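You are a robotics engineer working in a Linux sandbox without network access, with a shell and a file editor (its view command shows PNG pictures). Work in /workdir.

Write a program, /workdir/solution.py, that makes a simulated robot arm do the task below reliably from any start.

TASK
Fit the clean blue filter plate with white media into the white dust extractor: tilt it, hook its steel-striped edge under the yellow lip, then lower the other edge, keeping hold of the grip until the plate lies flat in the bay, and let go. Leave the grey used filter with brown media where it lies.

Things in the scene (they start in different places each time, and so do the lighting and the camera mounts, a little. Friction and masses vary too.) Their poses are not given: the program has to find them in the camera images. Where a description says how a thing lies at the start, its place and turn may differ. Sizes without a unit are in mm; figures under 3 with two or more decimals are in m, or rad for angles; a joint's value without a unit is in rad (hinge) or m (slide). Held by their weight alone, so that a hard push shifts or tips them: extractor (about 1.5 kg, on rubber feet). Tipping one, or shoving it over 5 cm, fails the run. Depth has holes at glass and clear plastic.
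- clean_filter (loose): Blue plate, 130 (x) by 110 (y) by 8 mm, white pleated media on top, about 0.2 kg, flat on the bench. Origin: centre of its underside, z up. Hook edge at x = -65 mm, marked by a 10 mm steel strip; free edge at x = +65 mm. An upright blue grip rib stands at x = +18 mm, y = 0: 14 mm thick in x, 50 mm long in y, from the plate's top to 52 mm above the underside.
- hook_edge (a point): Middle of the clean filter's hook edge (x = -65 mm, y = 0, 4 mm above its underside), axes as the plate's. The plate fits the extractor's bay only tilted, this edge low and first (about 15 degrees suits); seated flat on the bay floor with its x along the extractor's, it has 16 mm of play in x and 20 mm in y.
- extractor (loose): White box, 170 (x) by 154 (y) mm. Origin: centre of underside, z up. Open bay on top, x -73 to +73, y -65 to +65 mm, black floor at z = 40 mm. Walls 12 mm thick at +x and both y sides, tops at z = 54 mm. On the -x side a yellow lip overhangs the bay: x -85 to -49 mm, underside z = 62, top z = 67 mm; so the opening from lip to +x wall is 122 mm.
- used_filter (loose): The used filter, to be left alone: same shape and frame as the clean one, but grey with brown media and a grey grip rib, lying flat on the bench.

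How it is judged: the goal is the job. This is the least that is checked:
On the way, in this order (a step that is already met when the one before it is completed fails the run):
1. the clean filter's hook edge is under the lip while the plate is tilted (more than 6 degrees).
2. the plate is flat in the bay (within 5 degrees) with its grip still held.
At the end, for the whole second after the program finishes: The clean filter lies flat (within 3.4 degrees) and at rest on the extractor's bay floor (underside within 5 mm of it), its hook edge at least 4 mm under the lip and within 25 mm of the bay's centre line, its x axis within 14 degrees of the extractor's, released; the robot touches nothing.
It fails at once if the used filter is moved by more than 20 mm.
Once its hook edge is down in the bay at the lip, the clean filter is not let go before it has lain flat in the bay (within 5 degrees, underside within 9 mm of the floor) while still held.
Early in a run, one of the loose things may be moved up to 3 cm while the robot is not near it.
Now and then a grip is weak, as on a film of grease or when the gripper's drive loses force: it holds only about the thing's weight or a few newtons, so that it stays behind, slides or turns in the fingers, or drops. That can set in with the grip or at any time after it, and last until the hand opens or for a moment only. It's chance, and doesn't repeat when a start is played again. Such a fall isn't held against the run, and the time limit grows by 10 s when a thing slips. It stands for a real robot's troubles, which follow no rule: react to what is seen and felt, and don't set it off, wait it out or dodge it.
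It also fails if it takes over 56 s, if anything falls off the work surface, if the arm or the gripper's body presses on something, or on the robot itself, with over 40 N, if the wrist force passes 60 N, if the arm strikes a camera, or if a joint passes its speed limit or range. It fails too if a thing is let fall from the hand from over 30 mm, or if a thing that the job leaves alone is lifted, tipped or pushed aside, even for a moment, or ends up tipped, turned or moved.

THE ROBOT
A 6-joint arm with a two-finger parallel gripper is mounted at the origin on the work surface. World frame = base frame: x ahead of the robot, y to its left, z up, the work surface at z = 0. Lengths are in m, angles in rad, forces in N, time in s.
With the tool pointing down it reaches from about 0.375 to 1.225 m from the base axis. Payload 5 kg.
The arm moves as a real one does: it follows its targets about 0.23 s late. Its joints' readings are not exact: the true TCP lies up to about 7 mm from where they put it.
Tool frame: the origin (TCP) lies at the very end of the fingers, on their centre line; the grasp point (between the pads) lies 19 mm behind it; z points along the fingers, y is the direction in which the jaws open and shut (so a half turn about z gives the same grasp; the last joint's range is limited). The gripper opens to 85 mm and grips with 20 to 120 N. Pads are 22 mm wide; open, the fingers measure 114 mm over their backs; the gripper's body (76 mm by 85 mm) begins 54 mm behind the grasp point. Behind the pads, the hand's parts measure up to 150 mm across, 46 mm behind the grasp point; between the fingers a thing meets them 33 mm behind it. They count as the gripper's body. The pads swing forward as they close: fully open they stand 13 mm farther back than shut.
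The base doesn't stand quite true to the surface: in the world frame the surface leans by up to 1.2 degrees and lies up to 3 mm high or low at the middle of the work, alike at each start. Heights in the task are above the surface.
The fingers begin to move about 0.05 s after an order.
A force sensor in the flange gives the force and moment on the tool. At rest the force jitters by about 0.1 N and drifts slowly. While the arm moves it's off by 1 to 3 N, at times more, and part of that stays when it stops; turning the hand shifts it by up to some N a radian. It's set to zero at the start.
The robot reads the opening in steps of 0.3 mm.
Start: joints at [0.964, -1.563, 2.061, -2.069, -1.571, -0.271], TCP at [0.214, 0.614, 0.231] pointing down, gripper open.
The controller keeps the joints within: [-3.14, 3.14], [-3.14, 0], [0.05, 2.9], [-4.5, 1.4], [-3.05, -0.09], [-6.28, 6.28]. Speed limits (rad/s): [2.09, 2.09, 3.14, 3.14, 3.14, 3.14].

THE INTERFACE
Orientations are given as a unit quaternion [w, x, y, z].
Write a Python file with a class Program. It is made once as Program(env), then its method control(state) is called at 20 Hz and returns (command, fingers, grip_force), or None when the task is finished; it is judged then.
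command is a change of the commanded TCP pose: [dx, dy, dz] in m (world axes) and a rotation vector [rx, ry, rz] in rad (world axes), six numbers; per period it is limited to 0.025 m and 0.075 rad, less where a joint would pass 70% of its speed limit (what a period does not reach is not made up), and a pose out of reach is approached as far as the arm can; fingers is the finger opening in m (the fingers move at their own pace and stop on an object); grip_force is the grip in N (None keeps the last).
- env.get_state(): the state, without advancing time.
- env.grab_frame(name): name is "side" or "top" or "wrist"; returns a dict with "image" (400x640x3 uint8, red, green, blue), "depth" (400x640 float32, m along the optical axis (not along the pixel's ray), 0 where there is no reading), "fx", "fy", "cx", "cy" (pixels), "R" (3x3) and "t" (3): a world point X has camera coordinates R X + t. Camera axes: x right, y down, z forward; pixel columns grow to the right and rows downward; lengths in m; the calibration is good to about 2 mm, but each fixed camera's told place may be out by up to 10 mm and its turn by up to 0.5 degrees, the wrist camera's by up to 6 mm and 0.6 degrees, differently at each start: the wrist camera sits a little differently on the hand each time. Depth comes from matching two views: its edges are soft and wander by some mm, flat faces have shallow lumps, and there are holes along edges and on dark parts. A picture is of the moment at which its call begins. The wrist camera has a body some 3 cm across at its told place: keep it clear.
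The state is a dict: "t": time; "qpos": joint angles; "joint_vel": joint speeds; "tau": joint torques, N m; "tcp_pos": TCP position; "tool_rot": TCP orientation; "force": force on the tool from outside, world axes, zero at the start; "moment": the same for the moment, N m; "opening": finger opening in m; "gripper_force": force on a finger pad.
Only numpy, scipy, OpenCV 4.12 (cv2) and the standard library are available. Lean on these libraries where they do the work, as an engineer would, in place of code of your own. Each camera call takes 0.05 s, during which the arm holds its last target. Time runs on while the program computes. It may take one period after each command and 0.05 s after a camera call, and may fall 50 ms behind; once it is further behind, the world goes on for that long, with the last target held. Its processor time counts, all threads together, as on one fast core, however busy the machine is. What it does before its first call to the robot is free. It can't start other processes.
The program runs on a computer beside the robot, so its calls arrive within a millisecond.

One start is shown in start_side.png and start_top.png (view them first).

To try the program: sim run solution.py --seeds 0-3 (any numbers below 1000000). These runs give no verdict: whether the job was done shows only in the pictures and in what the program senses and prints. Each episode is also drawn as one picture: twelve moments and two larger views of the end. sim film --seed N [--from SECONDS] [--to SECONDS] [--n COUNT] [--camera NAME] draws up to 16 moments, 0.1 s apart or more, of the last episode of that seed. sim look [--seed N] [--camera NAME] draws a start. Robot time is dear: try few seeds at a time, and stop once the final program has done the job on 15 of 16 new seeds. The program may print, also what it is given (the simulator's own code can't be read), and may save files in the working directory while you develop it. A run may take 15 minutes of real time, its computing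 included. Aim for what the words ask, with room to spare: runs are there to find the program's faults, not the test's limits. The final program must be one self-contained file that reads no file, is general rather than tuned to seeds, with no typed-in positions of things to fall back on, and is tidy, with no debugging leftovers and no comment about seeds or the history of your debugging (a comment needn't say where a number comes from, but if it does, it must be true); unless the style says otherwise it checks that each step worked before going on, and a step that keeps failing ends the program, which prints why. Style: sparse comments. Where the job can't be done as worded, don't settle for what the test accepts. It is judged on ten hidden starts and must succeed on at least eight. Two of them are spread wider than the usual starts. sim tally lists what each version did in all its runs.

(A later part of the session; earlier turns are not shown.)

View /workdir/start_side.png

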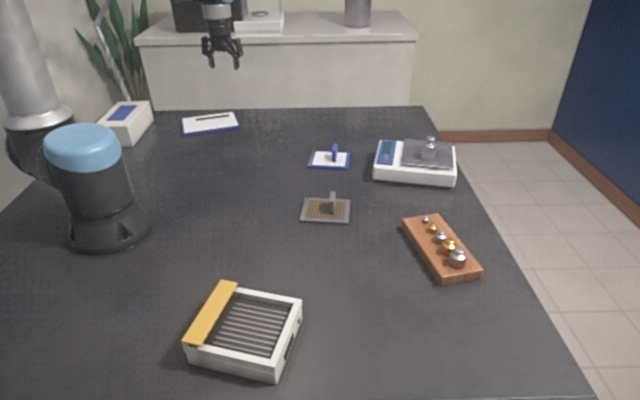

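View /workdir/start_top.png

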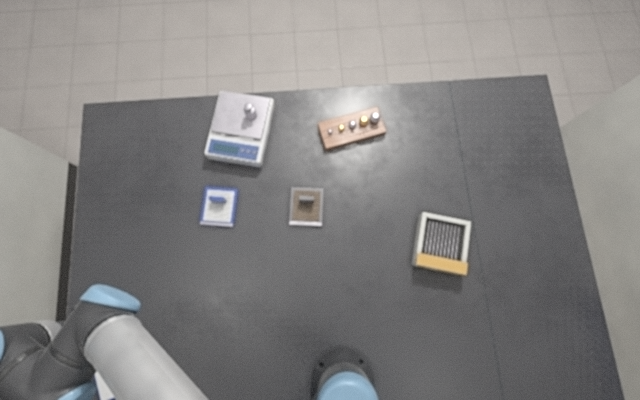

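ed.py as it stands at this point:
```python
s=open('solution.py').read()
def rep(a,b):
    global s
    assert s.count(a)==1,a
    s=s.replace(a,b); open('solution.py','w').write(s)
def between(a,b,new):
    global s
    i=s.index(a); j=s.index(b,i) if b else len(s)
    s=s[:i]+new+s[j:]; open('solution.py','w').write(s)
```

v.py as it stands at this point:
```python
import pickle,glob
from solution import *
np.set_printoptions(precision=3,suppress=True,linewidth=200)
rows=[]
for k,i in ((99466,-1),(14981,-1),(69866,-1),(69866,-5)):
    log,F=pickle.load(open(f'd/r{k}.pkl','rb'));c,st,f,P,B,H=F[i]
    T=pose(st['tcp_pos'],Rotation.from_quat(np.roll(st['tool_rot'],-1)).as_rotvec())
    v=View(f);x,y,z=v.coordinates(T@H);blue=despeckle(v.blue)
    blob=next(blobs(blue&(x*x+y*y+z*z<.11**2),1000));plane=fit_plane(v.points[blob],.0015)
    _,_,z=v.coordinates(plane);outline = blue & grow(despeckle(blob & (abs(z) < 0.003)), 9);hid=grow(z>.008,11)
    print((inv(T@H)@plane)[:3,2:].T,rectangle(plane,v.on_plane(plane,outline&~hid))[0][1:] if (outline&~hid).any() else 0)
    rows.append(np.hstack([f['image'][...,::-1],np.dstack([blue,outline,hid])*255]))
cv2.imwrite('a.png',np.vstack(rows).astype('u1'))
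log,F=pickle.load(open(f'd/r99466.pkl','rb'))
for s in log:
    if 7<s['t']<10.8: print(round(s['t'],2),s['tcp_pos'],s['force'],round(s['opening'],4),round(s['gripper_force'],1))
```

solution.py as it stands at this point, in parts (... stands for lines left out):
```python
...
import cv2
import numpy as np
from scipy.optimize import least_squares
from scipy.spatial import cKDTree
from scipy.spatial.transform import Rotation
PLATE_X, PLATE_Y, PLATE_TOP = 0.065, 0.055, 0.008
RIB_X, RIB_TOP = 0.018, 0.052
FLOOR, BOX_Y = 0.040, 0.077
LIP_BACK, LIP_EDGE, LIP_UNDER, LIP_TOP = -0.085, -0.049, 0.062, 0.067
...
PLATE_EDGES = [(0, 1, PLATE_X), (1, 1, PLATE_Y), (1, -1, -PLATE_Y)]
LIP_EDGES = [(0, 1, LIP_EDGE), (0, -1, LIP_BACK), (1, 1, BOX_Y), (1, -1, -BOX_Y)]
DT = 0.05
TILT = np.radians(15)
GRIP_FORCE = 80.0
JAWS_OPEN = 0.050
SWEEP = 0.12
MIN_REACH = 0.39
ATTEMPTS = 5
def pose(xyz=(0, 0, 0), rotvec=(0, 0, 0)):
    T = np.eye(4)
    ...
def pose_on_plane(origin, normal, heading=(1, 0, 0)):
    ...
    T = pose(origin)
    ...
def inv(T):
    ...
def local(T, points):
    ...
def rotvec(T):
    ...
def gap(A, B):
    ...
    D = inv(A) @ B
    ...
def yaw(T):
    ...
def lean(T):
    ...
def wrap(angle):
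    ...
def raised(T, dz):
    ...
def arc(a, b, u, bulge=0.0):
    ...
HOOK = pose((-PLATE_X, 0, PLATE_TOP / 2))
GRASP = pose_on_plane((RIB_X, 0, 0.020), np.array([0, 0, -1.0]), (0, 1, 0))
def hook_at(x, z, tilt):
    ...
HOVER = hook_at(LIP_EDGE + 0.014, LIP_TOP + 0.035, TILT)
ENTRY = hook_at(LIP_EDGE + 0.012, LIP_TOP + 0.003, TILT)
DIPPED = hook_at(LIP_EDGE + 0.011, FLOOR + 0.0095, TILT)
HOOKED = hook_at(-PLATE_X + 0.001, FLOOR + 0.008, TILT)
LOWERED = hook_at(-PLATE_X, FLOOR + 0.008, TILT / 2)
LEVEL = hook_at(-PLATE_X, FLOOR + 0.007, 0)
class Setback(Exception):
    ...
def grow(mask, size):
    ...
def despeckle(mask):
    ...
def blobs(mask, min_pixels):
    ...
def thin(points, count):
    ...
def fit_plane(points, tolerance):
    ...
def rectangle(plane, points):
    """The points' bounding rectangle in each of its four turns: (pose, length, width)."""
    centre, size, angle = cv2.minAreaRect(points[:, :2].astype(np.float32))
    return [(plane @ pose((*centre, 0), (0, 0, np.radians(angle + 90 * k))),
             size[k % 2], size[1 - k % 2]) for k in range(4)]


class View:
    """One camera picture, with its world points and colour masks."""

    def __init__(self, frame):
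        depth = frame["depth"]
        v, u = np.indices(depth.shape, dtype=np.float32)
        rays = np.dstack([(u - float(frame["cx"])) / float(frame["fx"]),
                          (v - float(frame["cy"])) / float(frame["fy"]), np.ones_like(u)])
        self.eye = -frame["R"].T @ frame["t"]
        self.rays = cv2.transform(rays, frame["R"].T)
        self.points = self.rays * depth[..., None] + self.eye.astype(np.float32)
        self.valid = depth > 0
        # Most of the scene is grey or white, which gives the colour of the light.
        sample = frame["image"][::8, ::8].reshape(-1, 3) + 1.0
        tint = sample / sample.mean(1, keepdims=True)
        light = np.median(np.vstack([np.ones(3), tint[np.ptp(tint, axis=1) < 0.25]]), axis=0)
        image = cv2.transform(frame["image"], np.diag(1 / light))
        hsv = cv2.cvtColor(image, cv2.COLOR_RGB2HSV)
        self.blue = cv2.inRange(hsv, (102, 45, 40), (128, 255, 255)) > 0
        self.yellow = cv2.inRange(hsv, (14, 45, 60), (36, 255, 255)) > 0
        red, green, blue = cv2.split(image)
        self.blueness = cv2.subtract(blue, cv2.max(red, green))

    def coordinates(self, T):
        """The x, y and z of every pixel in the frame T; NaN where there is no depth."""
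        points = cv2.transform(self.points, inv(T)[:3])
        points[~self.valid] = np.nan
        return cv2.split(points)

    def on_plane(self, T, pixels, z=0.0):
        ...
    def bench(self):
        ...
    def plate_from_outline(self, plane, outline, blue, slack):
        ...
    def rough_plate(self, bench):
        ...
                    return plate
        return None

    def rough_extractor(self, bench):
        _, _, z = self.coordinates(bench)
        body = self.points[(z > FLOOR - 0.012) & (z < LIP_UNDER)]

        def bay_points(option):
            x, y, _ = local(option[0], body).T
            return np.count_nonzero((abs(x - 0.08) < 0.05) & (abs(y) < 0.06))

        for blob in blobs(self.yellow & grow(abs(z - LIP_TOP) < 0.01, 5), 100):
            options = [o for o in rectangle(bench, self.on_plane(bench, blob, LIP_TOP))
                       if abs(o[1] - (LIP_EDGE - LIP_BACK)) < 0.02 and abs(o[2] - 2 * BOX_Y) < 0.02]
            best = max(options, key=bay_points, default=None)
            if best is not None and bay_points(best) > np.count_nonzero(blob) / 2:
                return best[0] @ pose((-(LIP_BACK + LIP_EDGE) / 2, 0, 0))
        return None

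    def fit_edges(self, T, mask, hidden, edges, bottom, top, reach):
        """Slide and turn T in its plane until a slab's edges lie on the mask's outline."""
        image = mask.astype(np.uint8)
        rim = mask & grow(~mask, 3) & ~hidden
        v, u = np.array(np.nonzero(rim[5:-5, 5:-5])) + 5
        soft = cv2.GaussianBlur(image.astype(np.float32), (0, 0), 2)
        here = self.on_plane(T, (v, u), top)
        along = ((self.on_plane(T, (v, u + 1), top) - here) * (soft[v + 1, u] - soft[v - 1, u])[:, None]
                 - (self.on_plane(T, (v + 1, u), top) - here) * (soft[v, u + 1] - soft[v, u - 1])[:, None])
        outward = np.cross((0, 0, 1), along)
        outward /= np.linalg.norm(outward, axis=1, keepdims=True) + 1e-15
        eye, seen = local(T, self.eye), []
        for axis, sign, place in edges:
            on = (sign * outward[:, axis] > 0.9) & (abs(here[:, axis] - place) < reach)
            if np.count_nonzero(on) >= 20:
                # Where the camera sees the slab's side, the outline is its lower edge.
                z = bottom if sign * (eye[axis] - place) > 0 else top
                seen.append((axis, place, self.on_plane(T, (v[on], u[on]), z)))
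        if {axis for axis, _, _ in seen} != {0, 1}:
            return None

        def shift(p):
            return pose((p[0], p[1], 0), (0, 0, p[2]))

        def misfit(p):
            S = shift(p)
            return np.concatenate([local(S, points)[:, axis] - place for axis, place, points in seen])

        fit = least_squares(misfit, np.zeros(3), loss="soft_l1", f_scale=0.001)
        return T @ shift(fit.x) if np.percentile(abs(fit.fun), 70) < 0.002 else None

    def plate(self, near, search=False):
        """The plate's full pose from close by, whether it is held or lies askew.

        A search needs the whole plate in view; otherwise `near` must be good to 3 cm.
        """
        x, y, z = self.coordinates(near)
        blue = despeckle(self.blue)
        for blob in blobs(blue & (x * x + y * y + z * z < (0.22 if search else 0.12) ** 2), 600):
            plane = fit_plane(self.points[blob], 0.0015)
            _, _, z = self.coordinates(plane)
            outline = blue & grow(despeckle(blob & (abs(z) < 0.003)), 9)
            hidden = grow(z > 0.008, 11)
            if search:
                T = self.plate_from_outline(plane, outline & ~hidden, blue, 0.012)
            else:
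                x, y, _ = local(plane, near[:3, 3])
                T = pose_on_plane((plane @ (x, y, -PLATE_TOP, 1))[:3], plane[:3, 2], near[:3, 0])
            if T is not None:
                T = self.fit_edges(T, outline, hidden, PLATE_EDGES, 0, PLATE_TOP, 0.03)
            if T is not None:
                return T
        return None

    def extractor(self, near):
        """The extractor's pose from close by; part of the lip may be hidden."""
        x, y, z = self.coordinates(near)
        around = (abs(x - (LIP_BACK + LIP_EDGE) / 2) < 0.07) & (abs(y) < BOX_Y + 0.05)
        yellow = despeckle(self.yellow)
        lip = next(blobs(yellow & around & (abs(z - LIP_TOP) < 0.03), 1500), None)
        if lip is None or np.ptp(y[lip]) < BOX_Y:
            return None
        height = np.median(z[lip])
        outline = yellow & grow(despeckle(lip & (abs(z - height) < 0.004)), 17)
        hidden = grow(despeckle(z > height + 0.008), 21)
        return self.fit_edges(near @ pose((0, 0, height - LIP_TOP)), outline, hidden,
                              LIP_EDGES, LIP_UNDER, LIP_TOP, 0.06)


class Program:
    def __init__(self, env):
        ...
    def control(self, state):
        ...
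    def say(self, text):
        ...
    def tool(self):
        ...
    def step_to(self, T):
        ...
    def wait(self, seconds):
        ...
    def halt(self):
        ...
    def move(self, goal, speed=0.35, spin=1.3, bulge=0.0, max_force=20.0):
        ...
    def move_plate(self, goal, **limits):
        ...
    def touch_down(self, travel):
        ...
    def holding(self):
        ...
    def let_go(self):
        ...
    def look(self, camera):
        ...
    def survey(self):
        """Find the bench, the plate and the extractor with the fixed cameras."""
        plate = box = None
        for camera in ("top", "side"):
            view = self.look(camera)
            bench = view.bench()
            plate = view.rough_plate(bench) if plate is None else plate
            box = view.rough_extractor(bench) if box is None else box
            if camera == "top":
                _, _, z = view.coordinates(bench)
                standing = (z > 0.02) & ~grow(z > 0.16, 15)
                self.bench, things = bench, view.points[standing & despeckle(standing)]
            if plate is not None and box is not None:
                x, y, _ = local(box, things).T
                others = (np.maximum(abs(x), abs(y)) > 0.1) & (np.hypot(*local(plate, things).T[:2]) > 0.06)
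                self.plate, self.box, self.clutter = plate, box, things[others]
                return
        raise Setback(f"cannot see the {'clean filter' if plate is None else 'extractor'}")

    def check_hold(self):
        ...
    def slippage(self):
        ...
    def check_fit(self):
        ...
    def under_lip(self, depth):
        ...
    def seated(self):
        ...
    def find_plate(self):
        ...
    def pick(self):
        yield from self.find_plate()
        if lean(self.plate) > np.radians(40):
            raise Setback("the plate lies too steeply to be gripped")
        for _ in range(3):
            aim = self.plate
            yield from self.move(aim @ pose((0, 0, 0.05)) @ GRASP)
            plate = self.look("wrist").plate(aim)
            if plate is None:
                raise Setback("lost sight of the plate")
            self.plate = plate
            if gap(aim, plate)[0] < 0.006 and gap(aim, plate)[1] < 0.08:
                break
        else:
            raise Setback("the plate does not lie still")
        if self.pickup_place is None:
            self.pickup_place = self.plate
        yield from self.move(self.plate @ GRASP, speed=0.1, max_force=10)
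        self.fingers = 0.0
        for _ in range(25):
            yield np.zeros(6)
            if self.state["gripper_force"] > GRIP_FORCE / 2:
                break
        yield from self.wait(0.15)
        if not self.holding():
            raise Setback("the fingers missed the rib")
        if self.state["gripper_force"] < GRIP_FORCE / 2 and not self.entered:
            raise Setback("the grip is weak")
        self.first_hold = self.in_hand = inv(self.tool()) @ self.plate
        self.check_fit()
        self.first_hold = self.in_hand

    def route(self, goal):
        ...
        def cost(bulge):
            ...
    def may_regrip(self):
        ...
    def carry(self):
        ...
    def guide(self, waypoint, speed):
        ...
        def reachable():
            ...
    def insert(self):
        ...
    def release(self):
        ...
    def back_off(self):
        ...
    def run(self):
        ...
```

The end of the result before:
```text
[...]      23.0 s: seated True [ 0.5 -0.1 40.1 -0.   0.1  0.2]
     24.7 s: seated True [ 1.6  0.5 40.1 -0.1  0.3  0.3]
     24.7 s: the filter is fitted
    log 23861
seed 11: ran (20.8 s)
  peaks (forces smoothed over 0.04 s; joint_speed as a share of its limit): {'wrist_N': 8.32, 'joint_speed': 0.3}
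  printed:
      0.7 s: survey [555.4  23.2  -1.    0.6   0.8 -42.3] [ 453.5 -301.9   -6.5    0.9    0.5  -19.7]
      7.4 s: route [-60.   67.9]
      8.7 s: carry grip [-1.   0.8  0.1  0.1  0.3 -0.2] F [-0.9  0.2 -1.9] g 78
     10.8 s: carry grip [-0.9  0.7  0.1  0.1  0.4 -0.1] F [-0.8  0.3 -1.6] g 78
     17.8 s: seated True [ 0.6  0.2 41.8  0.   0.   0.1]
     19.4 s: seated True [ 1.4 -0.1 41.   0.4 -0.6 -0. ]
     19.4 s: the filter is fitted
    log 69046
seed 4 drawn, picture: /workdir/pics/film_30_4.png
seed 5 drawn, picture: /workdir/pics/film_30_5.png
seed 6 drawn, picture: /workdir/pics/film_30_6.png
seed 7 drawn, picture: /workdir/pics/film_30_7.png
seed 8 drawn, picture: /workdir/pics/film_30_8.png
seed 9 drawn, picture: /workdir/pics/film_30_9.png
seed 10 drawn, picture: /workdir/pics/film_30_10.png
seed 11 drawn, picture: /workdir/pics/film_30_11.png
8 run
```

```bash
cd /workdir; grep -A22 "^seed 11: ran" o.txt | grep hook; python3 - <<'E'
import pickle,numpy as np
np.set_printoptions(precision=1,suppress=True)
log,F=pickle.load(open('d/r69046.pkl','rb'))
for s in log:
    if 16.6<s['t']<18.1: print(round(s['t'],2),s['tcp_pos']*1e3,s['force'],round(s['opening'],4),round(s['gripper_force'],1))
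E
cat > droptail.py <<'E'

_Q=Program
class Program(_Q):
    n=None
    def control(s,st):
        r=super().control(st)
        if r is None: return r
        if s.n is None and s.in_hand is not None:
            x,y,z=(inv(s.box)@s.tool()@s.in_hand@HOOK)[:3,3]
            if COND: s.n=0; s.say('INJECT')
        if s.n is not None and s.n<5:
            s.n+=1; return r[0],0.020,r[2]
        return r
E
i=0; for c in "abs(y)<.09" "abs(y)<.012 and abs(st['joint_vel']).max()<.02" "abs(y)<.01 and z<.055"; do i=$((i+1)); cat solution.py dbgtail.py <(sed "s/COND/$c/" droptail.py) > drop$i.py; sim run drop$i.py --seeds $((11+i)); done
```

```text
      7.3 s: hook [-59.2 354.1   0.3   0.2  -0.3 -23. ] box UNSEEN slip [1.5 0.2] F [-1.5  0.2  5.2] g 78
     11.6 s: hook [-35.   -0.8 102.3   0.  -15.    0.1] box [-0.2  0.2 -0.3  0. ] slip [0.6 0.4] F [-1.2 -0.2 -1.6] g 78
     12.6 s: hook [-36.8   0.9  70.2   0.  -14.9  -0.2] box [-0.3 -0.4  0.2 -0.1] slip [0.5 0.3] F [-1.   0.4 -1.2] g 78
     13.6 s: hook [-38.    0.4  49.4  -0.1 -15.1  -0.2] box [-0.1 -0.2  0.1  0.1] slip [0.5 0.3] F [-0.9  0.2 -1.1] g 78
     14.8 s: hook [-64.7   0.5  47.3   0.1 -15.    0. ] box [ 0.2 -0.4  0.3 -0. ] slip [1.1 0.4] F [-0.8  0.1 -0.8] g 78
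     15.8 s: hook [-63.6  -0.   48.2   0.1  -7.7   0. ] box [-0.7  0.1 -0.4  0. ] slip [0.4 0.4] F [ 0.1 -0.5 -1.2] g 78
     16.9 s: hook [-64.9   0.2  47.6  -0.2   0.1   0. ] box [-0.6 -0.2 -0.3 -0.1] slip [0.6 0.3] F [-0.3 -0.  -1.2] g 78
     17.8 s: hook [-64.4   0.1  45.8   0.    0.    0.1] box [-0. -0. -0.  0.] slip [0.6 0.4] F [1.2 0.3 2.2] g 78
16.65 [ 478.5 -305.2   52.4] [ 0.1 -0.4 -1.5] 0.0131 77.9
16.7 [ 478.5 -305.2   52.1] [-0.1 -0.2 -0.9] 0.0131 77.9
16.75 [ 478.5 -305.2   52. ] [-0.1 -0.4 -1.4] 0.0131 77.9
16.8 [ 478.5 -305.2   51.9] [-0.1 -0.5 -1.5] 0.0131 77.9
16.85 [ 478.5 -305.2   51.8] [-0.3 -0.  -1.2] 0.0131 77.9
16.95 [ 478.5 -305.2   51.8] [-0.3 -0.2 -1.5] 0.0131 77.9
17.0 [ 478.5 -305.2   51.7] [-0.2  0.1 -1.3] 0.0131 77.9
17.05 [ 478.5 -305.2   51.7] [-0.3 -0.  -1.3] 0.0131 77.9
17.1 [ 478.5 -305.2   51.6] [-0.3 -0.3 -1.4] 0.0131 77.9
17.15 [ 478.5 -305.2   51.4] [-0.1 -0.5 -1.3] 0.0131 77.9
17.2 [ 478.5 -305.2   51.2] [-0.2 -0.7 -1.5] 0.0131 77.9
17.25 [ 478.5 -305.2   51. ] [-0.1 -0.6 -1.6] 0.0131 77.9
17.3 [ 478.5 -305.2   50.8] [-0.5 -0.5 -1.4] 0.0131 77.9
17.35 [ 478.5 -305.2   50.5] [-0.7 -0.5 -1. ] 0.0131 78.0
17.4 [ 478.6 -305.2   50.4] [-1.1 -0.6  1.4] 0.0131 78.3
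17.45 [ 478.6 -305.3   50.2] [-1.5 -0.7  3.2] 0.0131 78.6
17.5 [ 478.7 -305.4   50.1] [-2.  -0.2  5.5] 0.0131 79.0
17.55 [ 478.8 -305.5   49.9] [-1.6  0.2  7.5] 0.0131 79.2
17.6 [ 478.8 -305.5   50. ] [-0.8  0.5  5.6] 0.0131 79.2
17.65 [ 478.8 -305.5   50.1] [0.2 0.6 4. ] 0.0131 78.8
17.7 [ 478.8 -305.4   50.1] [ 0.7 -0.   2.7] 0.0131 78.6
17.75 [ 478.8 -305.4   50.2] [1.2 0.3 2.2] 0.0131 78.4
17.85 [ 478.8 -305.4   50.2] [1.  0.1 1.2] 0.0131 78.3
17.9 [ 478.7 -305.4   50.2] [ 0.4 -0.5  0.4] 0.0189 0.0
17.95 [ 478.6 -305.3   50.2] [ 0.5 -0.4  0.1] 0.0263 0.0
18.0 [ 478.6 -305.3   50.2] [ 0.5 -0.4  0.2] 0.0337 0.0
18.05 [ 478.6 -305.3   50.2] [ 0.5 -0.3  0.3] 0.0411 0.0
seed 12: ran (26.37 s, 0.07 s of it while the program computed)
  peaks (forces smoothed over 0.04 s; joint_speed as a share of its limit): {'wrist_N': 6.75, 'joint_speed': 0.5}
  printed:
      0.7 s: survey [494.3 423.7   4.3   0.7  -1.2  46.4] [ 591.4 -203.6   -9.9    1.4    0.1  -14.2]
      5.5 s: hook [-274.1  532.6    9.2    0.1    0.8   59.9] box UNSEEN slip [0.9 0.1] F [-0.2 -1.6  4.2] g 79
      5.6 s: route [-200.   67.]
      6.8 s: carry grip [ 1.8  0.6  0.3  0.  -0.1  0. ] F [ 1.  -0.7 -1.1] g 78
      9.4 s: INJECT
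     10.2 s: the plate slipped out of the fingers
     14.9 s: hook [-87.4  66.5  84.4   0.2   8.9   4. ] box UNSEEN slip [1.9 0.4] F [-1.   0.   3.5] g 78
     15.0 s: route [ 0. 67.]
     15.8 s: carry grip [ 1.9  0.6  0.5 -0.1 -0.3  0.2] F [-0.6 -0.3 -2. ] g 78
     16.9 s: carry grip [ 2.   0.8  0.5 -0.  -0.2  0.4] F [-0.5  0.3 -1.3] g 78
     17.8 s: hook [-37.3   0.   70.4   0.  -15.    0.2] box [ 0.2 -0.2 -0.1 -0.2] slip [0.3 0.1] F [-0.9 -0.4 -1.4] g 78
     18.8 s: hook [-38.4   0.9  49.6   0.1 -15.   -0.3] box [ 0.3 -0.3 -0.   0.1] slip [0.  0.2] F [-0.3 -0.  -1.2] g 78
     20.1 s: hook [-63.3   0.7  47.7   0.1 -15.1  -0.1] box [-0.5 -0.6 -0.  -0.1] slip [0.2 0.3] F [-0.2 -0.  -1.5] g 78
     20.9 s: hook [-64.9  -0.2  48.   -0.1  -7.5   0.5] box [ 0.1 -0.2  0.1 -0.2] slip [0.3 0.1] F [-0.6  0.  -1.5] g 78
     22.1 s: hook [-65.2  -0.3  46.9  -0.   -0.    0.3] box [ 0.2 -0.   0.1 -0.1] slip [0.4 0.2] F [-0.2  0.3 -1.4] g 78
     23.2 s: hook [-65.3  -0.3  44.2  -0.    0.3   0.2] box [ 0.  -0.1 -0.1 -0. ] slip [0.3 0.4] F [-1.6  0.5  3.3] g 79
     23.2 s: seated True [-0.3 -0.  39.9 -0.   0.3  0.2]
     24.9 s: seated True [ 0.2 -0.2 39.6 -0.   0.6 -0. ]
     24.9 s: the filter is fitted
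    log 47154
seed 12 drawn, picture: /workdir/pics/film_31_12.png
1 run
seed 13: ran (27.9 s, 0.05 s of it while the program computed)
  peaks (forces smoothed over 0.04 s; joint_speed as a share of its limit): {'wrist_N': 10.52, 'joint_speed': 0.33}
  printed:
      0.7 s: survey [588.7 409.4  16.    1.3  -0.5  -4.2] [ 619.4 -250.     1.3    1.4   -0.4   -9.8]
      6.0 s: hook [-222.2  634.1   -5.     0.2    0.6    5.3] box UNSEEN slip [3.  0.1] F [ 1.1 -0.2  2.6] g 79
      6.1 s: route [-100.    72.4]
      7.5 s: carry grip [-2.5  0.5 -0.2  0.1  0.2  0. ] F [ 0.4 -0.4 -2.2] g 78
     10.9 s: INJECT
     11.1 s: carry grip [ 1.4  0.  29.7  0.4 -3.7 -0.1] F [-0.8  0.6 -0.9] g 0
     11.7 s: the plate slipped out of the fingers
     16.4 s: hook [-27.4   5.   44.1   0.7  -7.5  -3. ] box [ 0.1 -0.5  0.2 -0. ] slip [2.5 0.3] F [-1.4  0.5  2.1] g 78
     16.5 s: route [ 0. 67.]
     17.5 s: carry grip [-2.4  0.7 -0.1 -0.   0.2  0. ] F [-0.1  0.2 -2.5] g 78
     18.2 s: carry grip [-2.3  0.7 -0.  -0.1  0.2  0.2] F [-0.7 -0.4 -2.9] g 78
     19.2 s: hook [-37.1   0.1  69.9  -0.1 -14.9   0.1] box [-0.1 -0.   0.3 -0. ] slip [0.3 0. ] F [-0.4 -0.4 -2.7] g 78
     20.2 s: hook [-38.3   0.7  49.3   0.  -15.   -0. ] box [-0.  -0.4  0.2 -0. ] slip [0.2 0.1] F [-0.4 -0.6 -2.8] g 78
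     21.5 s: hook [-64.2   0.3  47.4   0.1 -15.1   0. ] box [ 0.1 -0.3  0.2  0.1] slip [0.3 0.2] F [ 0.   0.  -2.2] g 78
     22.4 s: hook [-64.9   0.1  48.4  -0.1  -7.6   0.1] box [-0.1  0.1 -0.4 -0. ] slip [0.1 0.2] F [ 0.2 -0.2 -1.6] g 78
     23.5 s: hook [-64.1  -0.1  47.3  -0.    0.    0.4] box [-0.4 -0.2 -0.3 -0.3] slip [0.6 0.3] F [-0.1 -0.1 -1. ] g 78
     24.8 s: hook [-63.8  -0.2  44.    0.3   0.3   0.5] box [-0.1 -0.1 -0.  -0. ] slip [0.6 0.5] F [ 0.1 -0.1  2.4] g 79
     24.8 s: seated True [ 1.2  0.4 39.7  0.3  0.3  0.5]
     26.5 s: seated True [ 1.4  0.9 39.6  0.4  0.3  0.4]
     26.5 s: the filter is fitted
    log 1316
seed 13 drawn, picture: /workdir/pics/film_32_13.png
1 run
seed 14: ran (26.35 s)
  peaks (forces smoothed over 0.04 s; joint_speed as a share of its limit): {'wrist_N': 8.19, 'joint_speed': 0.53}
  printed:
      0.7 s: survey [622.3 145.6   3.2   0.5   0.9 -65.6] [ 626.2 -162.9   -2.1    0.9   -0.3   16.2]
      7.0 s: hook [ 71.4 361.6   2.7  -0.1   0.8 -82.8] box UNSEEN slip [1.2 0.1] F [-0.4  1.   2.9] g 79
      7.0 s: route [-120.    69.1]
      8.3 s: carry grip [-0.7  0.3  0.   0.  -0.1 -0. ] F [-1.1  1.  -2. ] g 78
     10.6 s: carry grip [-0.2  0.5  6.7  0.4 -0.3  0.3] F [ 0.4  0.1 -1.9] g 83
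     11.6 s: hook [-37.6   0.4  69.9   0.1 -15.   -0.1] box [ 0.2 -0.1  0.2  0. ] slip [6.8 0.5] F [ 0.4  0.1 -1.9] g 83
     12.2 s: INJECT
     12.6 s: hook [-42.4   0.8  43.8   0.7  -6.7   0.3] box [ 0.2 -0.5  0.1 -0. ] slip [23.7  8.5] F [-2.3 -1.   1.5] g 12
     13.4 s: the plate slipped out of the fingers
     18.4 s: hook [-35.8   0.9  44.    0.6  -7.1  -0.2] box [-0.1  0.1 -0.3  0. ] slip [0.5 0.4] F [-1.   0.3  2.8] g 78
     19.3 s: hook [-38.4   0.1  44.2   0.  -14.8  -0.3] box [ 0.2 -0.   0.3  0.2] slip [0.2 0.1] F [ 1.   0.3 -2. ] g 78
     20.6 s: hook [-64.2   0.3  44.1   0.1 -15.    0.3] box [-0.2 -0.7  0.  -0.3] slip [0.6 0.2] F [ 0.9  0.2 -2.1] g 78
     21.5 s: hook [-63.5   0.2  44.6   0.1  -7.6   0.5] box [-0.5 -0.2 -0.2 -0.1] slip [0.7 0.2] F [ 0.5 -0.3 -1.9] g 78
     22.6 s: hook [-65.    0.   44.8  -0.1   0.    0.2] box [-0.2 -0.1 -0.2 -0. ] slip [0.7 0.4] F [ 0.2  0.1 -1.9] g 78
     23.3 s: hook [-65.   -0.1  44.4   0.1   0.3   0.2] box [-0.  0. -0. -0.] slip [0.6 0.5] F [-0.2  0.7  3.8] g 79
     23.3 s: seated True [-0.   0.1 40.1  0.1  0.3  0.2]
     25.0 s: seated True [ 0.2  0.1 39.9  0.6  0.2  0.2]
     25.0 s: the filter is fitted
    log 10892
seed 14 drawn, picture: /workdir/pics/film_33_14.png
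1 run
```

```bash
cd /workdir; python3 - <<'E'
from ed import *
rep('''part of the lip may be hidden."""
''','''part of the lip may be hidden."""
        ground = self.points[abs(self.coordinates(near)[2]) < 0.022]
        if len(ground) > 20000:
            near = pose_on_plane(near[:3, 3], fit_plane(ground, 0.002)[:3, 2], near[:3, 0])
''')
rep("np.radians(40)","np.radians(50)")
rep('''        if self.pickup_place is None:
''','''        rest = inv(self.bench) @ self.plate
        if self.pickup_place is None or (rest[2, 3] < 0.02 and lean(rest) < np.radians(2)):
''')
rep('''        raise Setback(f"cannot see the {'clean''','''        # The arm may be in the way: look again with it further aside.
        self.home = pose(rotvec=(0, 0, 0.2)) @ self.home
        raise Setback(f"cannot see the {'clean''')
E
cat > t3.py <<'E'
import pickle,glob
from solution import *
np.set_printoptions(precision=2,suppress=True,linewidth=200)
V={'base':lambda i:i,'dark':lambda i:i*.45,'bright':lambda i:i*1.5,'haze':lambda i:i*.6+95,'warm':lambda i:i*[1.1,1,.88],'cold':lambda i:i*[.9,1,1.1]}
bad={k:[0,0,0,0] for k in V};n=[0]*4;worst={k:0 for k in V}
for k in sorted(glob.glob('d/r*.pkl')):
    log,F=pickle.load(open(k,'rb'));q=np.array([s['qpos'] for s in log]);print(k,q.min(0),q.max(0))
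    for j,(c,st,f,P,B,H) in enumerate(F):
        T=pose(st['tcp_pos'],Rotation.from_quat(np.roll(st['tool_rot'],-1)).as_rotvec());ref=None
        for name,fn in V.items():
            if j and (c!='wrist'): continue
            v=View(dict(f,image=np.clip(fn(f['image'].astype(float)),0,255).astype('u1')))
            if j==0: b=v.bench();r={0:v.rough_plate(b),1:v.rough_extractor(b)}
            else: r={2:v.plate(P if H is None else T@H,j==1),3:v.extractor(B)}
            if ref is None:
                ref=r
                for i in r:n[i]+=r[i] is not None
            for i in r:
                if i==3 and ref[i] is None: continue
                if r[i] is None or ref[i] is None or gap(r[i],ref[i])[0]>(.012 if i<2 else .002): bad[name][i]+=1
print(n,bad)
E
python3 t3.py
cat solution.py dbgtail.py > drop1.py; cat >> drop1.py <<'E'
_Q=Program
class Program(_Q):
    a=b=False
    def slippage(s):
        if not s.a and sys._getframe(1).f_code.co_name=='carry': s.a=True; return .01,0
        return super().slippage()
    def find_plate(s):
        yield from super().find_plate()
        if s.a and not s.b: s.b=True; s.plate=None; raise Setback('INJECT lost')
E
sim run drop1.py --seeds 11
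```

```text
d/r10892.pkl [-0.66 -1.68  2.04 -2.73 -1.59 -2.44] [ 0.96 -1.31  2.43 -2.07 -1.26 -0.27]
d/r1233.pkl [-0.7  -1.56  2.06 -2.63 -1.57 -2.41] [ 0.96 -1.28  2.29 -2.07 -1.36 -0.27]
d/r12365.pkl [-0.54 -1.73  2.06 -2.7  -1.57 -0.27] [ 0.96 -1.3   2.51 -2.07 -1.39  4.32]
d/r1316.pkl [-0.73 -1.56  1.94 -2.69 -1.57 -2.11] [ 0.96 -1.22  2.28 -2.07 -1.4  -0.27]
d/r14981.pkl [-0.55 -1.93  2.06 -2.74 -1.68 -1.81] [ 0.96 -1.32  2.62 -2.07 -1.49  0.9 ]
d/r23861.pkl [-0.64 -1.96  2.06 -2.75 -1.65 -1.94] [ 0.96 -1.38  2.6  -2.07 -1.45  0.72]
d/r33360.pkl [-0.67 -1.62  2.06 -2.74 -1.57 -2.02] [ 0.96 -1.3   2.51 -2.07 -1.43 -0.27]
d/r34584.pkl [-0.77 -1.72  2.06 -2.71 -1.57 -2.57] [ 0.96 -1.38  2.47 -2.07 -1.41 -0.27]
d/r41894.pkl [-0.44 -1.58  2.06 -2.76 -1.57 -1.69] [ 0.96 -1.33  2.34 -2.07 -1.52 -0.27]
d/r44505.pkl [-0.73 -2.04  2.06 -2.59 -1.57 -2.59] [ 0.96 -1.35  2.65 -2.07 -1.33 -0.27]
d/r47154.pkl [-0.66 -1.82  2.06 -2.72 -1.59 -2.09] [ 0.96 -1.27  2.54 -2.07 -1.44 -0.27]
d/r65365.pkl [-0.89 -1.71  2.06 -2.6  -1.57 -2.64] [ 0.96 -1.3   2.53 -2.07 -1.33 -0.27]
d/r69046.pkl [-0.97 -1.7   2.06 -2.71 -1.57 -2.19] [ 0.96 -1.38  2.5  -2.07 -1.41 -0.27]
d/r69866.pkl [-0.97 -2.02  2.06 -2.6  -1.6  -2.57] [ 0.96 -1.43  2.65 -2.07 -1.34 -0.27]
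d/r99466.pkl [-0.76 -1.96  2.06 -2.74 -1.58 -1.97] [ 0.96 -1.26  2.61 -2.07 -1.45 -0.27]
[15, 15, 201, 137] {'base': [0, 0, 1, 0], 'dark': [0, 0, 3, 10], 'bright': [1, 6, 8, 7], 'haze': [0, 0, 16, 3], 'warm': [0, 0, 1, 0], 'cold': [0, 0, 1, 0]}
seed 11: ran (39.12 s, 0.07 s of it while the program computed)
  peaks (forces smoothed over 0.04 s; joint_speed as a share of its limit): {'wrist_N': 15.02, 'joint_speed': 0.32}
  printed:
      0.7 s: survey [555.4  23.2  -1.    0.6   0.8 -42.3] [ 453.5 -301.9   -6.5    0.9    0.5  -19.7]
      7.3 s: hook [-59.2 354.1   0.3   0.2  -0.3 -23. ] box UNSEEN slip [1.5 0.2] F [-1.5  0.2  5.2] g 78
      7.4 s: route [-60.   67.9]
      8.7 s: carry grip [-1.   0.8  0.1  0.1  0.3 -0.2] F [-0.9  0.2 -1.9] g 78
      8.7 s: the plate slid 10 mm in the fingers as it was lifted
     13.7 s: INJECT lost
     18.6 s: survey [562.1   1.5  -1.3   0.6   0.8 -43.2] [ 452.3 -302.    -6.3    0.9    0.5  -20.1]
     25.4 s: hook [-59.2 354.8   0.1   0.1  -0.3 -22.9] box UNSEEN slip [1.5 0.2] F [-1.  -0.4  5. ] g 78
     25.4 s: route [-60.   68.1]
     26.8 s: carry grip [-1.   1.   0.1 -0.   0.3 -0.1] F [-0.6  0.4 -1.8] g 78
     28.8 s: carry grip [-0.9  1.   0.   0.1  0.4 -0.3] F [-1.1  0.2 -1.6] g 78
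     29.5 s: hook [-35.2  -0.4 102.3  -0.  -15.   -0.1] box [-0.2  0.2 -0.3  0. ] slip [0.5 0.3] F [-1.7 -0.3 -1.5] g 78
     30.5 s: hook [-36.8   0.4  70.1   0.  -15.   -0.1] box [-0.3 -0.1  0.1 -0.1] slip [0.5 0.3] F [-1.   0.4 -1.3] g 78
     31.5 s: hook [-38.    0.4  49.5   0.  -15.   -0.2] box [-0.2 -0.   0.1  0.1] slip [0.5 0.3] F [-1.3  0.4 -1.5] g 78
     32.8 s: hook [-64.7   0.7  47.4   0.1 -15.   -0.2] box [ 0.2 -0.4  0.3  0. ] slip [1.  0.3] F [-0.6  0.2 -1. ] g 78
     33.7 s: hook [-64.   -0.3  48.2   0.1  -7.7   0.3] box [-0.8 -0.1 -0.4 -0. ] slip [0.7 0.4] F [-0.6 -0.2 -1.3] g 78
     34.8 s: hook [-64.4   0.5  47.4   0.1   0.1  -0.2] box [-0.7 -0.3 -0.2 -0.1] slip [0.6 0.2] F [ 0.1  0.  -1.4] g 78
     36.0 s: hook [-64.   -0.2  44.3  -0.    0.1  -0.1] box [ 0.1  0.2 -0.   0. ] slip [0.6 0.2] F [ 0.1 -0.8  1.5] g 78
     36.0 s: seated True [ 1.  -0.3 40.2 -0.   0.1 -0.1]
     37.7 s: seated True [ 1.6 -0.2 40.2 -0.1  0.  -0.5]
     37.7 s: the filter is fitted
    log 69046
seed 11 drawn, picture: /workdir/pics/film_34_11.png
1 run
```

```bash
cd /workdir; python3 - <<'E'
from ed import *
rep('''        self.blueness = cv2.subtract(blue, cv2.max(red, green))
''','''        self.blueness = cv2.subtract(blue, cv2.max(red, green))
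        self.yellowness = cv2.subtract(cv2.min(red, green), blue)
''')
between("        for blob in blobs(self.yellow & grow","    def fit_edges",'''        lip_high = grow(abs(z - LIP_TOP) < 0.01, 5)
        for level in (40, 22, 65, 10):
            for blob in blobs((self.yellowness > level) & lip_high, 100):
                options = [T for T, length, width in rectangle(bench, self.on_plane(bench, blob, LIP_TOP))
                           if abs(length - (LIP_EDGE - LIP_BACK)) < 0.02 and abs(width - 2 * BOX_Y) < 0.02]
                best = max(options, key=bay_points, default=None)
                if best is not None and bay_points(best) > np.count_nonzero(blob) / 2:
                    return best @ pose((-(LIP_BACK + LIP_EDGE) / 2, 0, 0))
        return None

''')
rep('''bay_points(option):
            x, y, _ = local(option[0], body).T''','''bay_points(lip):
            x, y, _ = local(lip, body).T''')
E
sed -i 's/;print(k,q.min(0),q.max(0))//; s/: bad\[name\]\[i\]+=1/: bad[name][i]+=1;print(k,j,name,i,H is None,None if r[i] is None or ref[i] is None else np.round(gap(r[i],ref[i])[0]*1e3,1))/' t3.py; python3 t3.py
```

```text
d/r10892.pkl 8 dark 3 False None
d/r10892.pkl 8 bright 2 False None
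d/r10892.pkl 8 haze 2 False None
d/r10892.pkl 10 bright 2 True 4.0
d/r10892.pkl 10 haze 2 True 2.1
d/r10892.pkl 11 bright 2 False None
d/r10892.pkl 11 haze 2 False None
d/r10892.pkl 14 dark 3 False None
d/r10892.pkl 14 bright 2 False None
d/r10892.pkl 14 haze 2 False None
d/r10892.pkl 15 dark 3 False None
d/r10892.pkl 15 bright 2 False None
d/r10892.pkl 15 haze 2 False None
d/r10892.pkl 16 dark 3 False None
d/r10892.pkl 16 bright 2 False 10.8
d/r10892.pkl 16 haze 2 False None
d/r10892.pkl 17 bright 2 True 21.9
d/r10892.pkl 17 haze 2 True None
d/r1233.pkl 1 haze 2 True 2.2
d/r1233.pkl 2 haze 2 True 2.0
d/r1233.pkl 6 dark 3 False 2.3
d/r1233.pkl 6 bright 3 False None
d/r1233.pkl 6 haze 3 False 2.1
d/r1233.pkl 12 haze 2 False 2.5
d/r1233.pkl 13 haze 2 False 2.5
d/r1233.pkl 14 haze 2 True 2.6
d/r1316.pkl 7 bright 3 True None
d/r1316.pkl 8 bright 3 True None
d/r1316.pkl 9 dark 3 False 2.4
d/r23861.pkl 7 dark 2 False 2.0
d/r33360.pkl 8 dark 3 False 42.7
d/r34584.pkl 5 dark 3 False None
d/r34584.pkl 5 haze 3 False 2.4
d/r41894.pkl 12 haze 2 False 2.1
d/r41894.pkl 13 haze 2 True 2.2
d/r47154.pkl 6 base 2 True None
d/r47154.pkl 6 dark 2 True None
d/r47154.pkl 6 dark 3 True 3.4
d/r47154.pkl 6 bright 2 True None
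d/r47154.pkl 6 haze 2 True None
d/r47154.pkl 6 haze 3 True 5.8
d/r47154.pkl 6 warm 2 True None
d/r47154.pkl 6 cold 2 True None
d/r47154.pkl 15 dark 3 False 10.7
d/r65365.pkl 0 bright 1 True None
d/r65365.pkl 1 haze 2 True 2.1
d/r65365.pkl 12 bright 3 False None
d/r65365.pkl 13 bright 3 False None
d/r65365.pkl 14 bright 3 True None
d/r69046.pkl 0 bright 0 True None
d/r69046.pkl 0 bright 1 True 15.3
d/r69046.pkl 3 dark 2 False 2.0
d/r69046.pkl 10 dark 2 False 2.1
d/r69046.pkl 13 bright 3 False 2.2
[15, 15, 206, 137] {'base': [0, 0, 1, 0], 'dark': [0, 0, 4, 10], 'bright': [1, 2, 8, 7], 'haze': [0, 0, 16, 3], 'warm': [0, 0, 1, 0], 'cold': [0, 0, 1, 0]}
```

```bash
cd /workdir; cat > v.py <<'E'
import pickle
from solution import *
rows=[]
for k,j,g in ((10892,14,1),(33360,8,.45),(47154,6,1),(65365,13,1)):
    c,st,f,P,B,H=pickle.load(open(f'd/r{k}.pkl','rb'))[1][j]
    f=dict(f,image=(f['image']*g).astype('u1'));v=View(f)
    S=cv2.cvtColor(f['image'],cv2.COLOR_RGB2HSV)[...,1]
    rows.append(np.hstack([f['image'][...,::-1],np.dstack([v.blue,v.yellow,v.yellow])*255,cv2.applyColorMap(S,cv2.COLORMAP_JET)]))
cv2.imwrite('a.png',np.vstack(rows).astype('u1'))
E
python3 v.py
```

View /workdir/a.png

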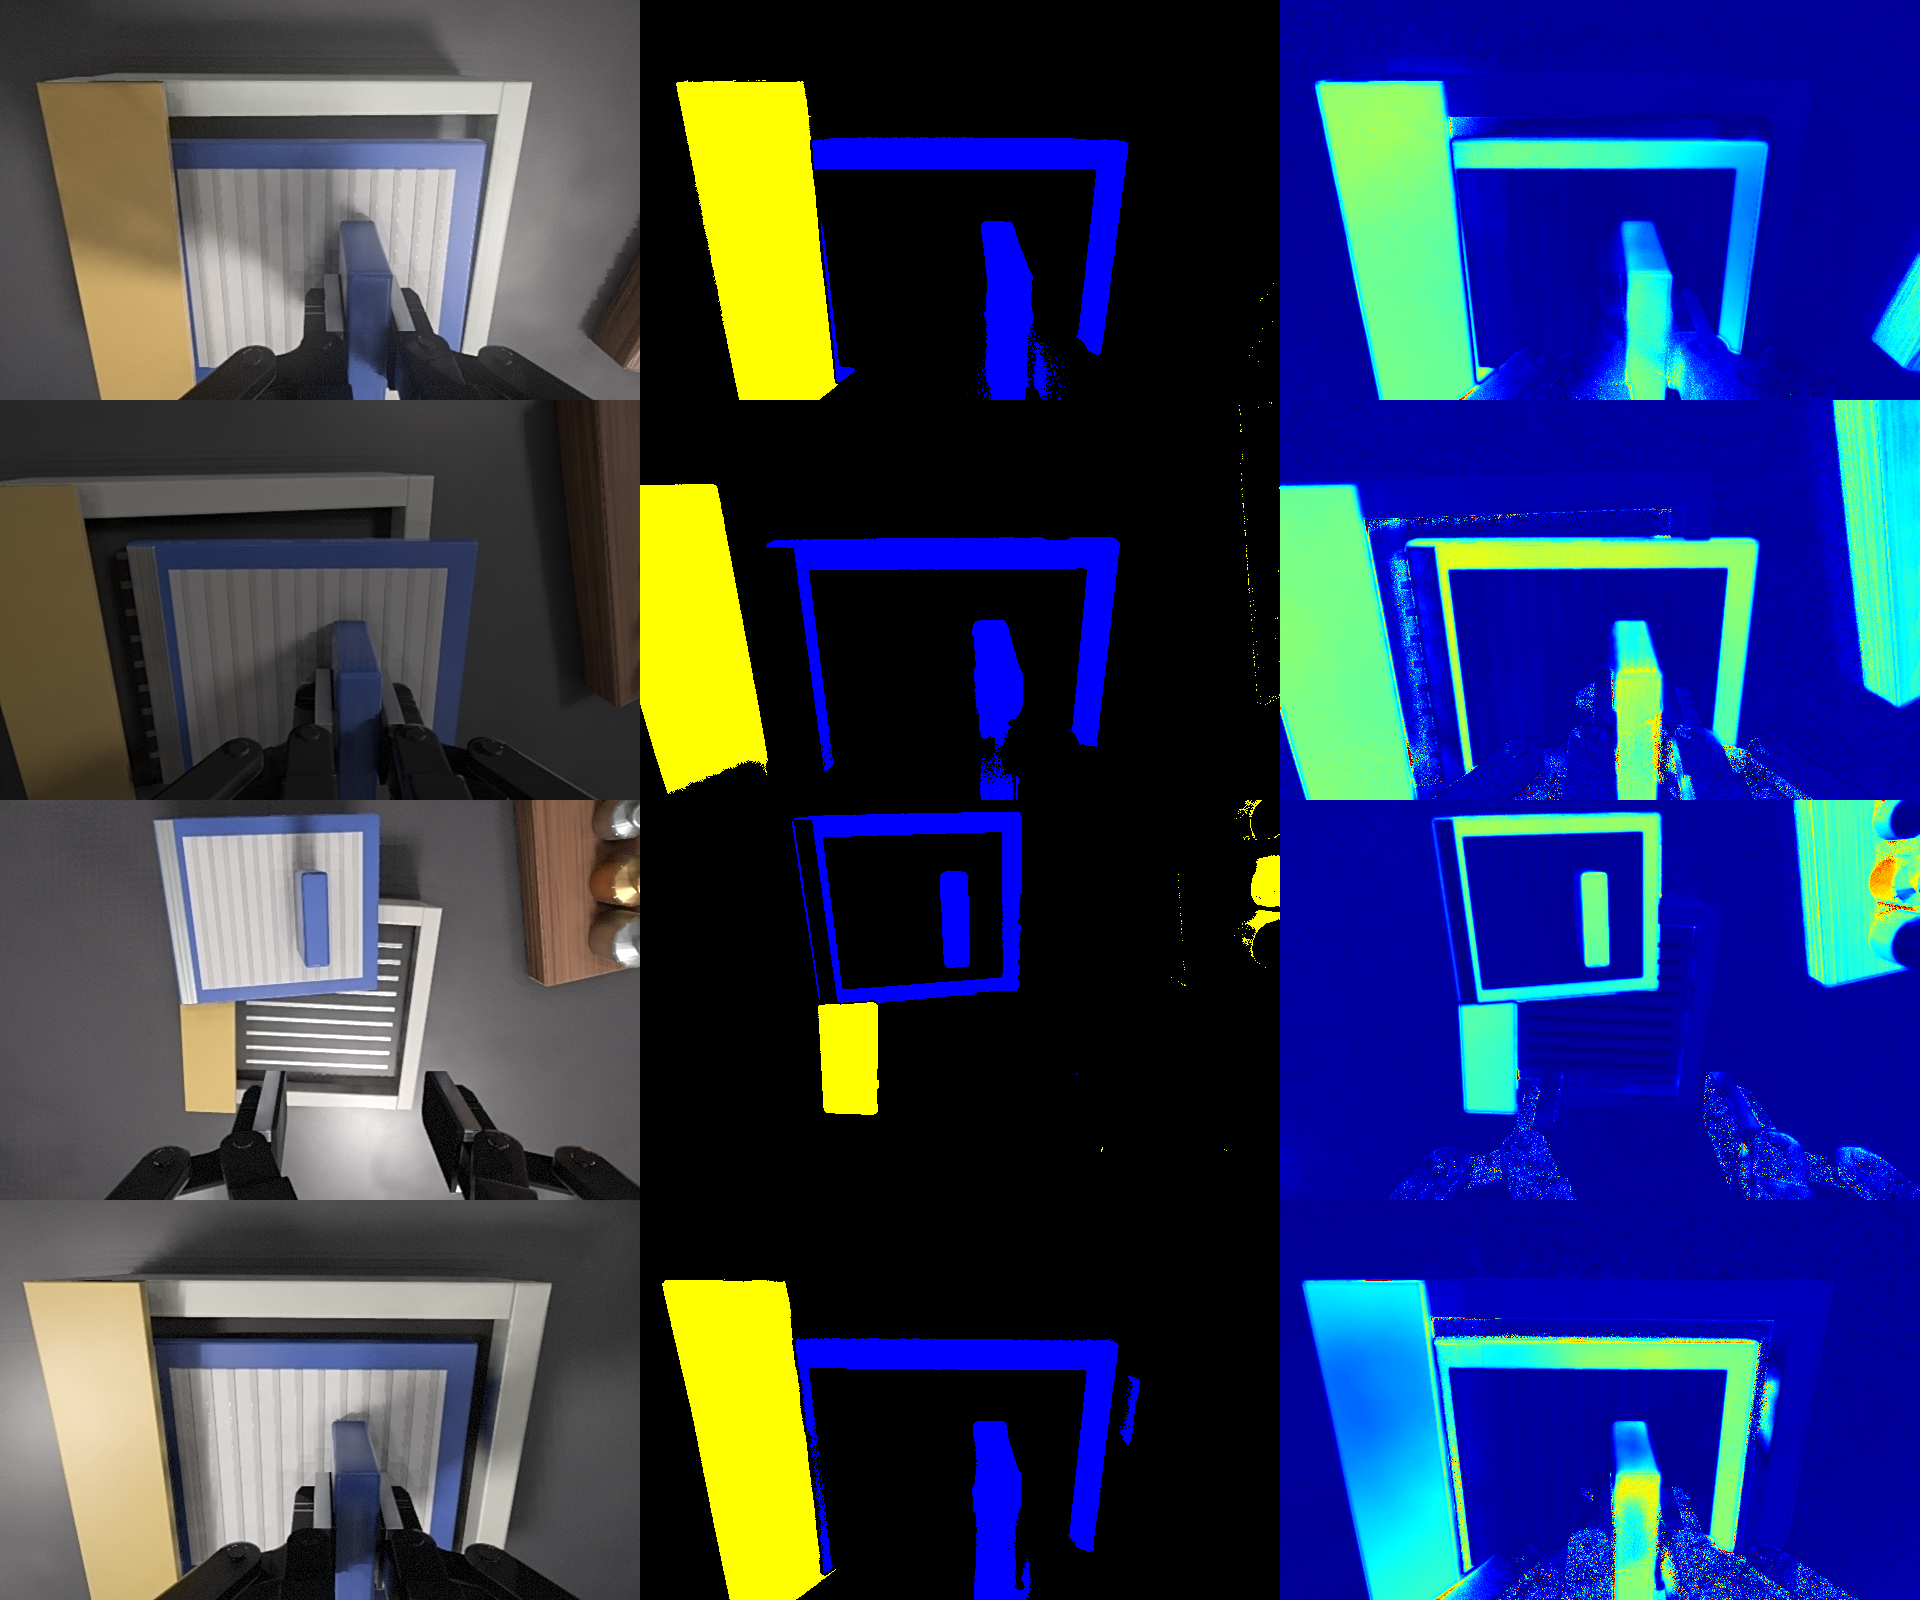

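```bash
cd /workdir; python3 - <<'E'
from ed import *
between("        hsv = cv2.cvtColor(image","        red, green, blue","        self.hsv = cv2.cvtColor(image, cv2.COLOR_RGB2HSV)\n")
rep("    def coordinates(self, T):",'''    def masks(self, hues):
        """Masks of one colour: a strict one, then one that allows for glare."""
        for saturation in (45, 22):
            yield despeckle(cv2.inRange(self.hsv, (hues[0], saturation, 36), (hues[1], 255, 255)))

    def coordinates(self, T):''')
rep("DT = 0.05\n","BLUE_HUES, YELLOW_HUES = (102, 128), (14, 36)\n\nDT = 0.05\n")
rep("with its world points and colour masks","with its world points and colours")
rep('''        blue = despeckle(self.blue)
        for blob in blobs(blue & (x * x + y * y + z * z < (0.22 if search else 0.12) ** 2), 600):
''','''        around = x * x + y * y + z * z < (0.22 if search else 0.12) ** 2
        candidates = ((blue, blob) for blue in self.masks(BLUE_HUES) for blob in blobs(blue & around, 600))
        for blue, blob in candidates:
''')
between("        yellow = despeckle(self.yellow)","class Program",'''        for yellow in self.masks(YELLOW_HUES):
            lip = next(blobs(yellow & around & (abs(z - LIP_TOP) < 0.03), 1500), None)
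            if lip is None or np.ptp(y[lip]) < BOX_Y:
                continue
            height = np.median(z[lip])
            outline = yellow & grow(despeckle(lip & (abs(z - height) < 0.004)), 17)
            hidden = grow(despeckle(z > height + 0.008), 21)
            T = self.fit_edges(near @ pose((0, 0, height - LIP_TOP)), outline, hidden,
                               LIP_EDGES, LIP_UNDER, LIP_TOP, 0.06)
            if T is not None:
                return T
        return None


''')
between("        def misfit(p):","    def plate(self, near",'''        def misfits(p):
            S = shift(p)
            return [local(S, points)[:, axis] - place for axis, place, points in seen]

        fit = least_squares(lambda p: np.concatenate(misfits(p)), np.zeros(3), loss="soft_l1", f_scale=0.001)
        if np.percentile(abs(fit.fun), 70) > 0.002 or any(np.median(abs(m)) > 0.005 for m in misfits(fit.x)):
            return None
        return T @ shift(fit.x)

''')
rep("np.count_nonzero(on) >= 20","np.count_nonzero(on) >= 30")
E
python3 t3.py
```

```text
d/r10892.pkl 8 bright 2 False None
d/r10892.pkl 10 bright 2 True 4.0
d/r10892.pkl 10 haze 2 True 2.1
d/r10892.pkl 11 bright 2 False 15.0
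d/r10892.pkl 15 bright 2 False 9.9
d/r10892.pkl 16 bright 2 False 9.7
d/r1233.pkl 1 haze 2 True 2.2
d/r1233.pkl 2 haze 2 True 2.0
d/r1233.pkl 6 bright 3 False None
d/r1233.pkl 6 haze 3 False 2.1
d/r1233.pkl 12 haze 2 False 2.5
d/r1233.pkl 13 haze 2 False 2.5
d/r1233.pkl 14 haze 2 True 2.6
d/r23861.pkl 5 haze 2 True 2.0
d/r34584.pkl 5 haze 3 False 3.1
d/r41894.pkl 11 haze 2 False 2.0
d/r41894.pkl 12 haze 2 False 2.1
d/r41894.pkl 13 haze 2 True 2.2
d/r47154.pkl 6 base 2 True None
d/r47154.pkl 6 dark 2 True None
d/r47154.pkl 6 bright 2 True None
d/r47154.pkl 6 haze 2 True None
d/r47154.pkl 6 haze 3 True 5.8
d/r47154.pkl 6 warm 2 True None
d/r47154.pkl 6 cold 2 True None
d/r65365.pkl 0 bright 1 True None
d/r65365.pkl 1 haze 2 True 2.1
d/r65365.pkl 14 bright 3 True None
d/r69046.pkl 0 bright 0 True None
d/r69046.pkl 0 bright 1 True 15.3
d/r69046.pkl 13 bright 3 False 2.2
[15, 15, 206, 135] {'base': [0, 0, 1, 0], 'dark': [0, 0, 1, 0], 'bright': [1, 2, 6, 3], 'haze': [0, 0, 12, 3], 'warm': [0, 0, 1, 0], 'cold': [0, 0, 1, 0]}
```

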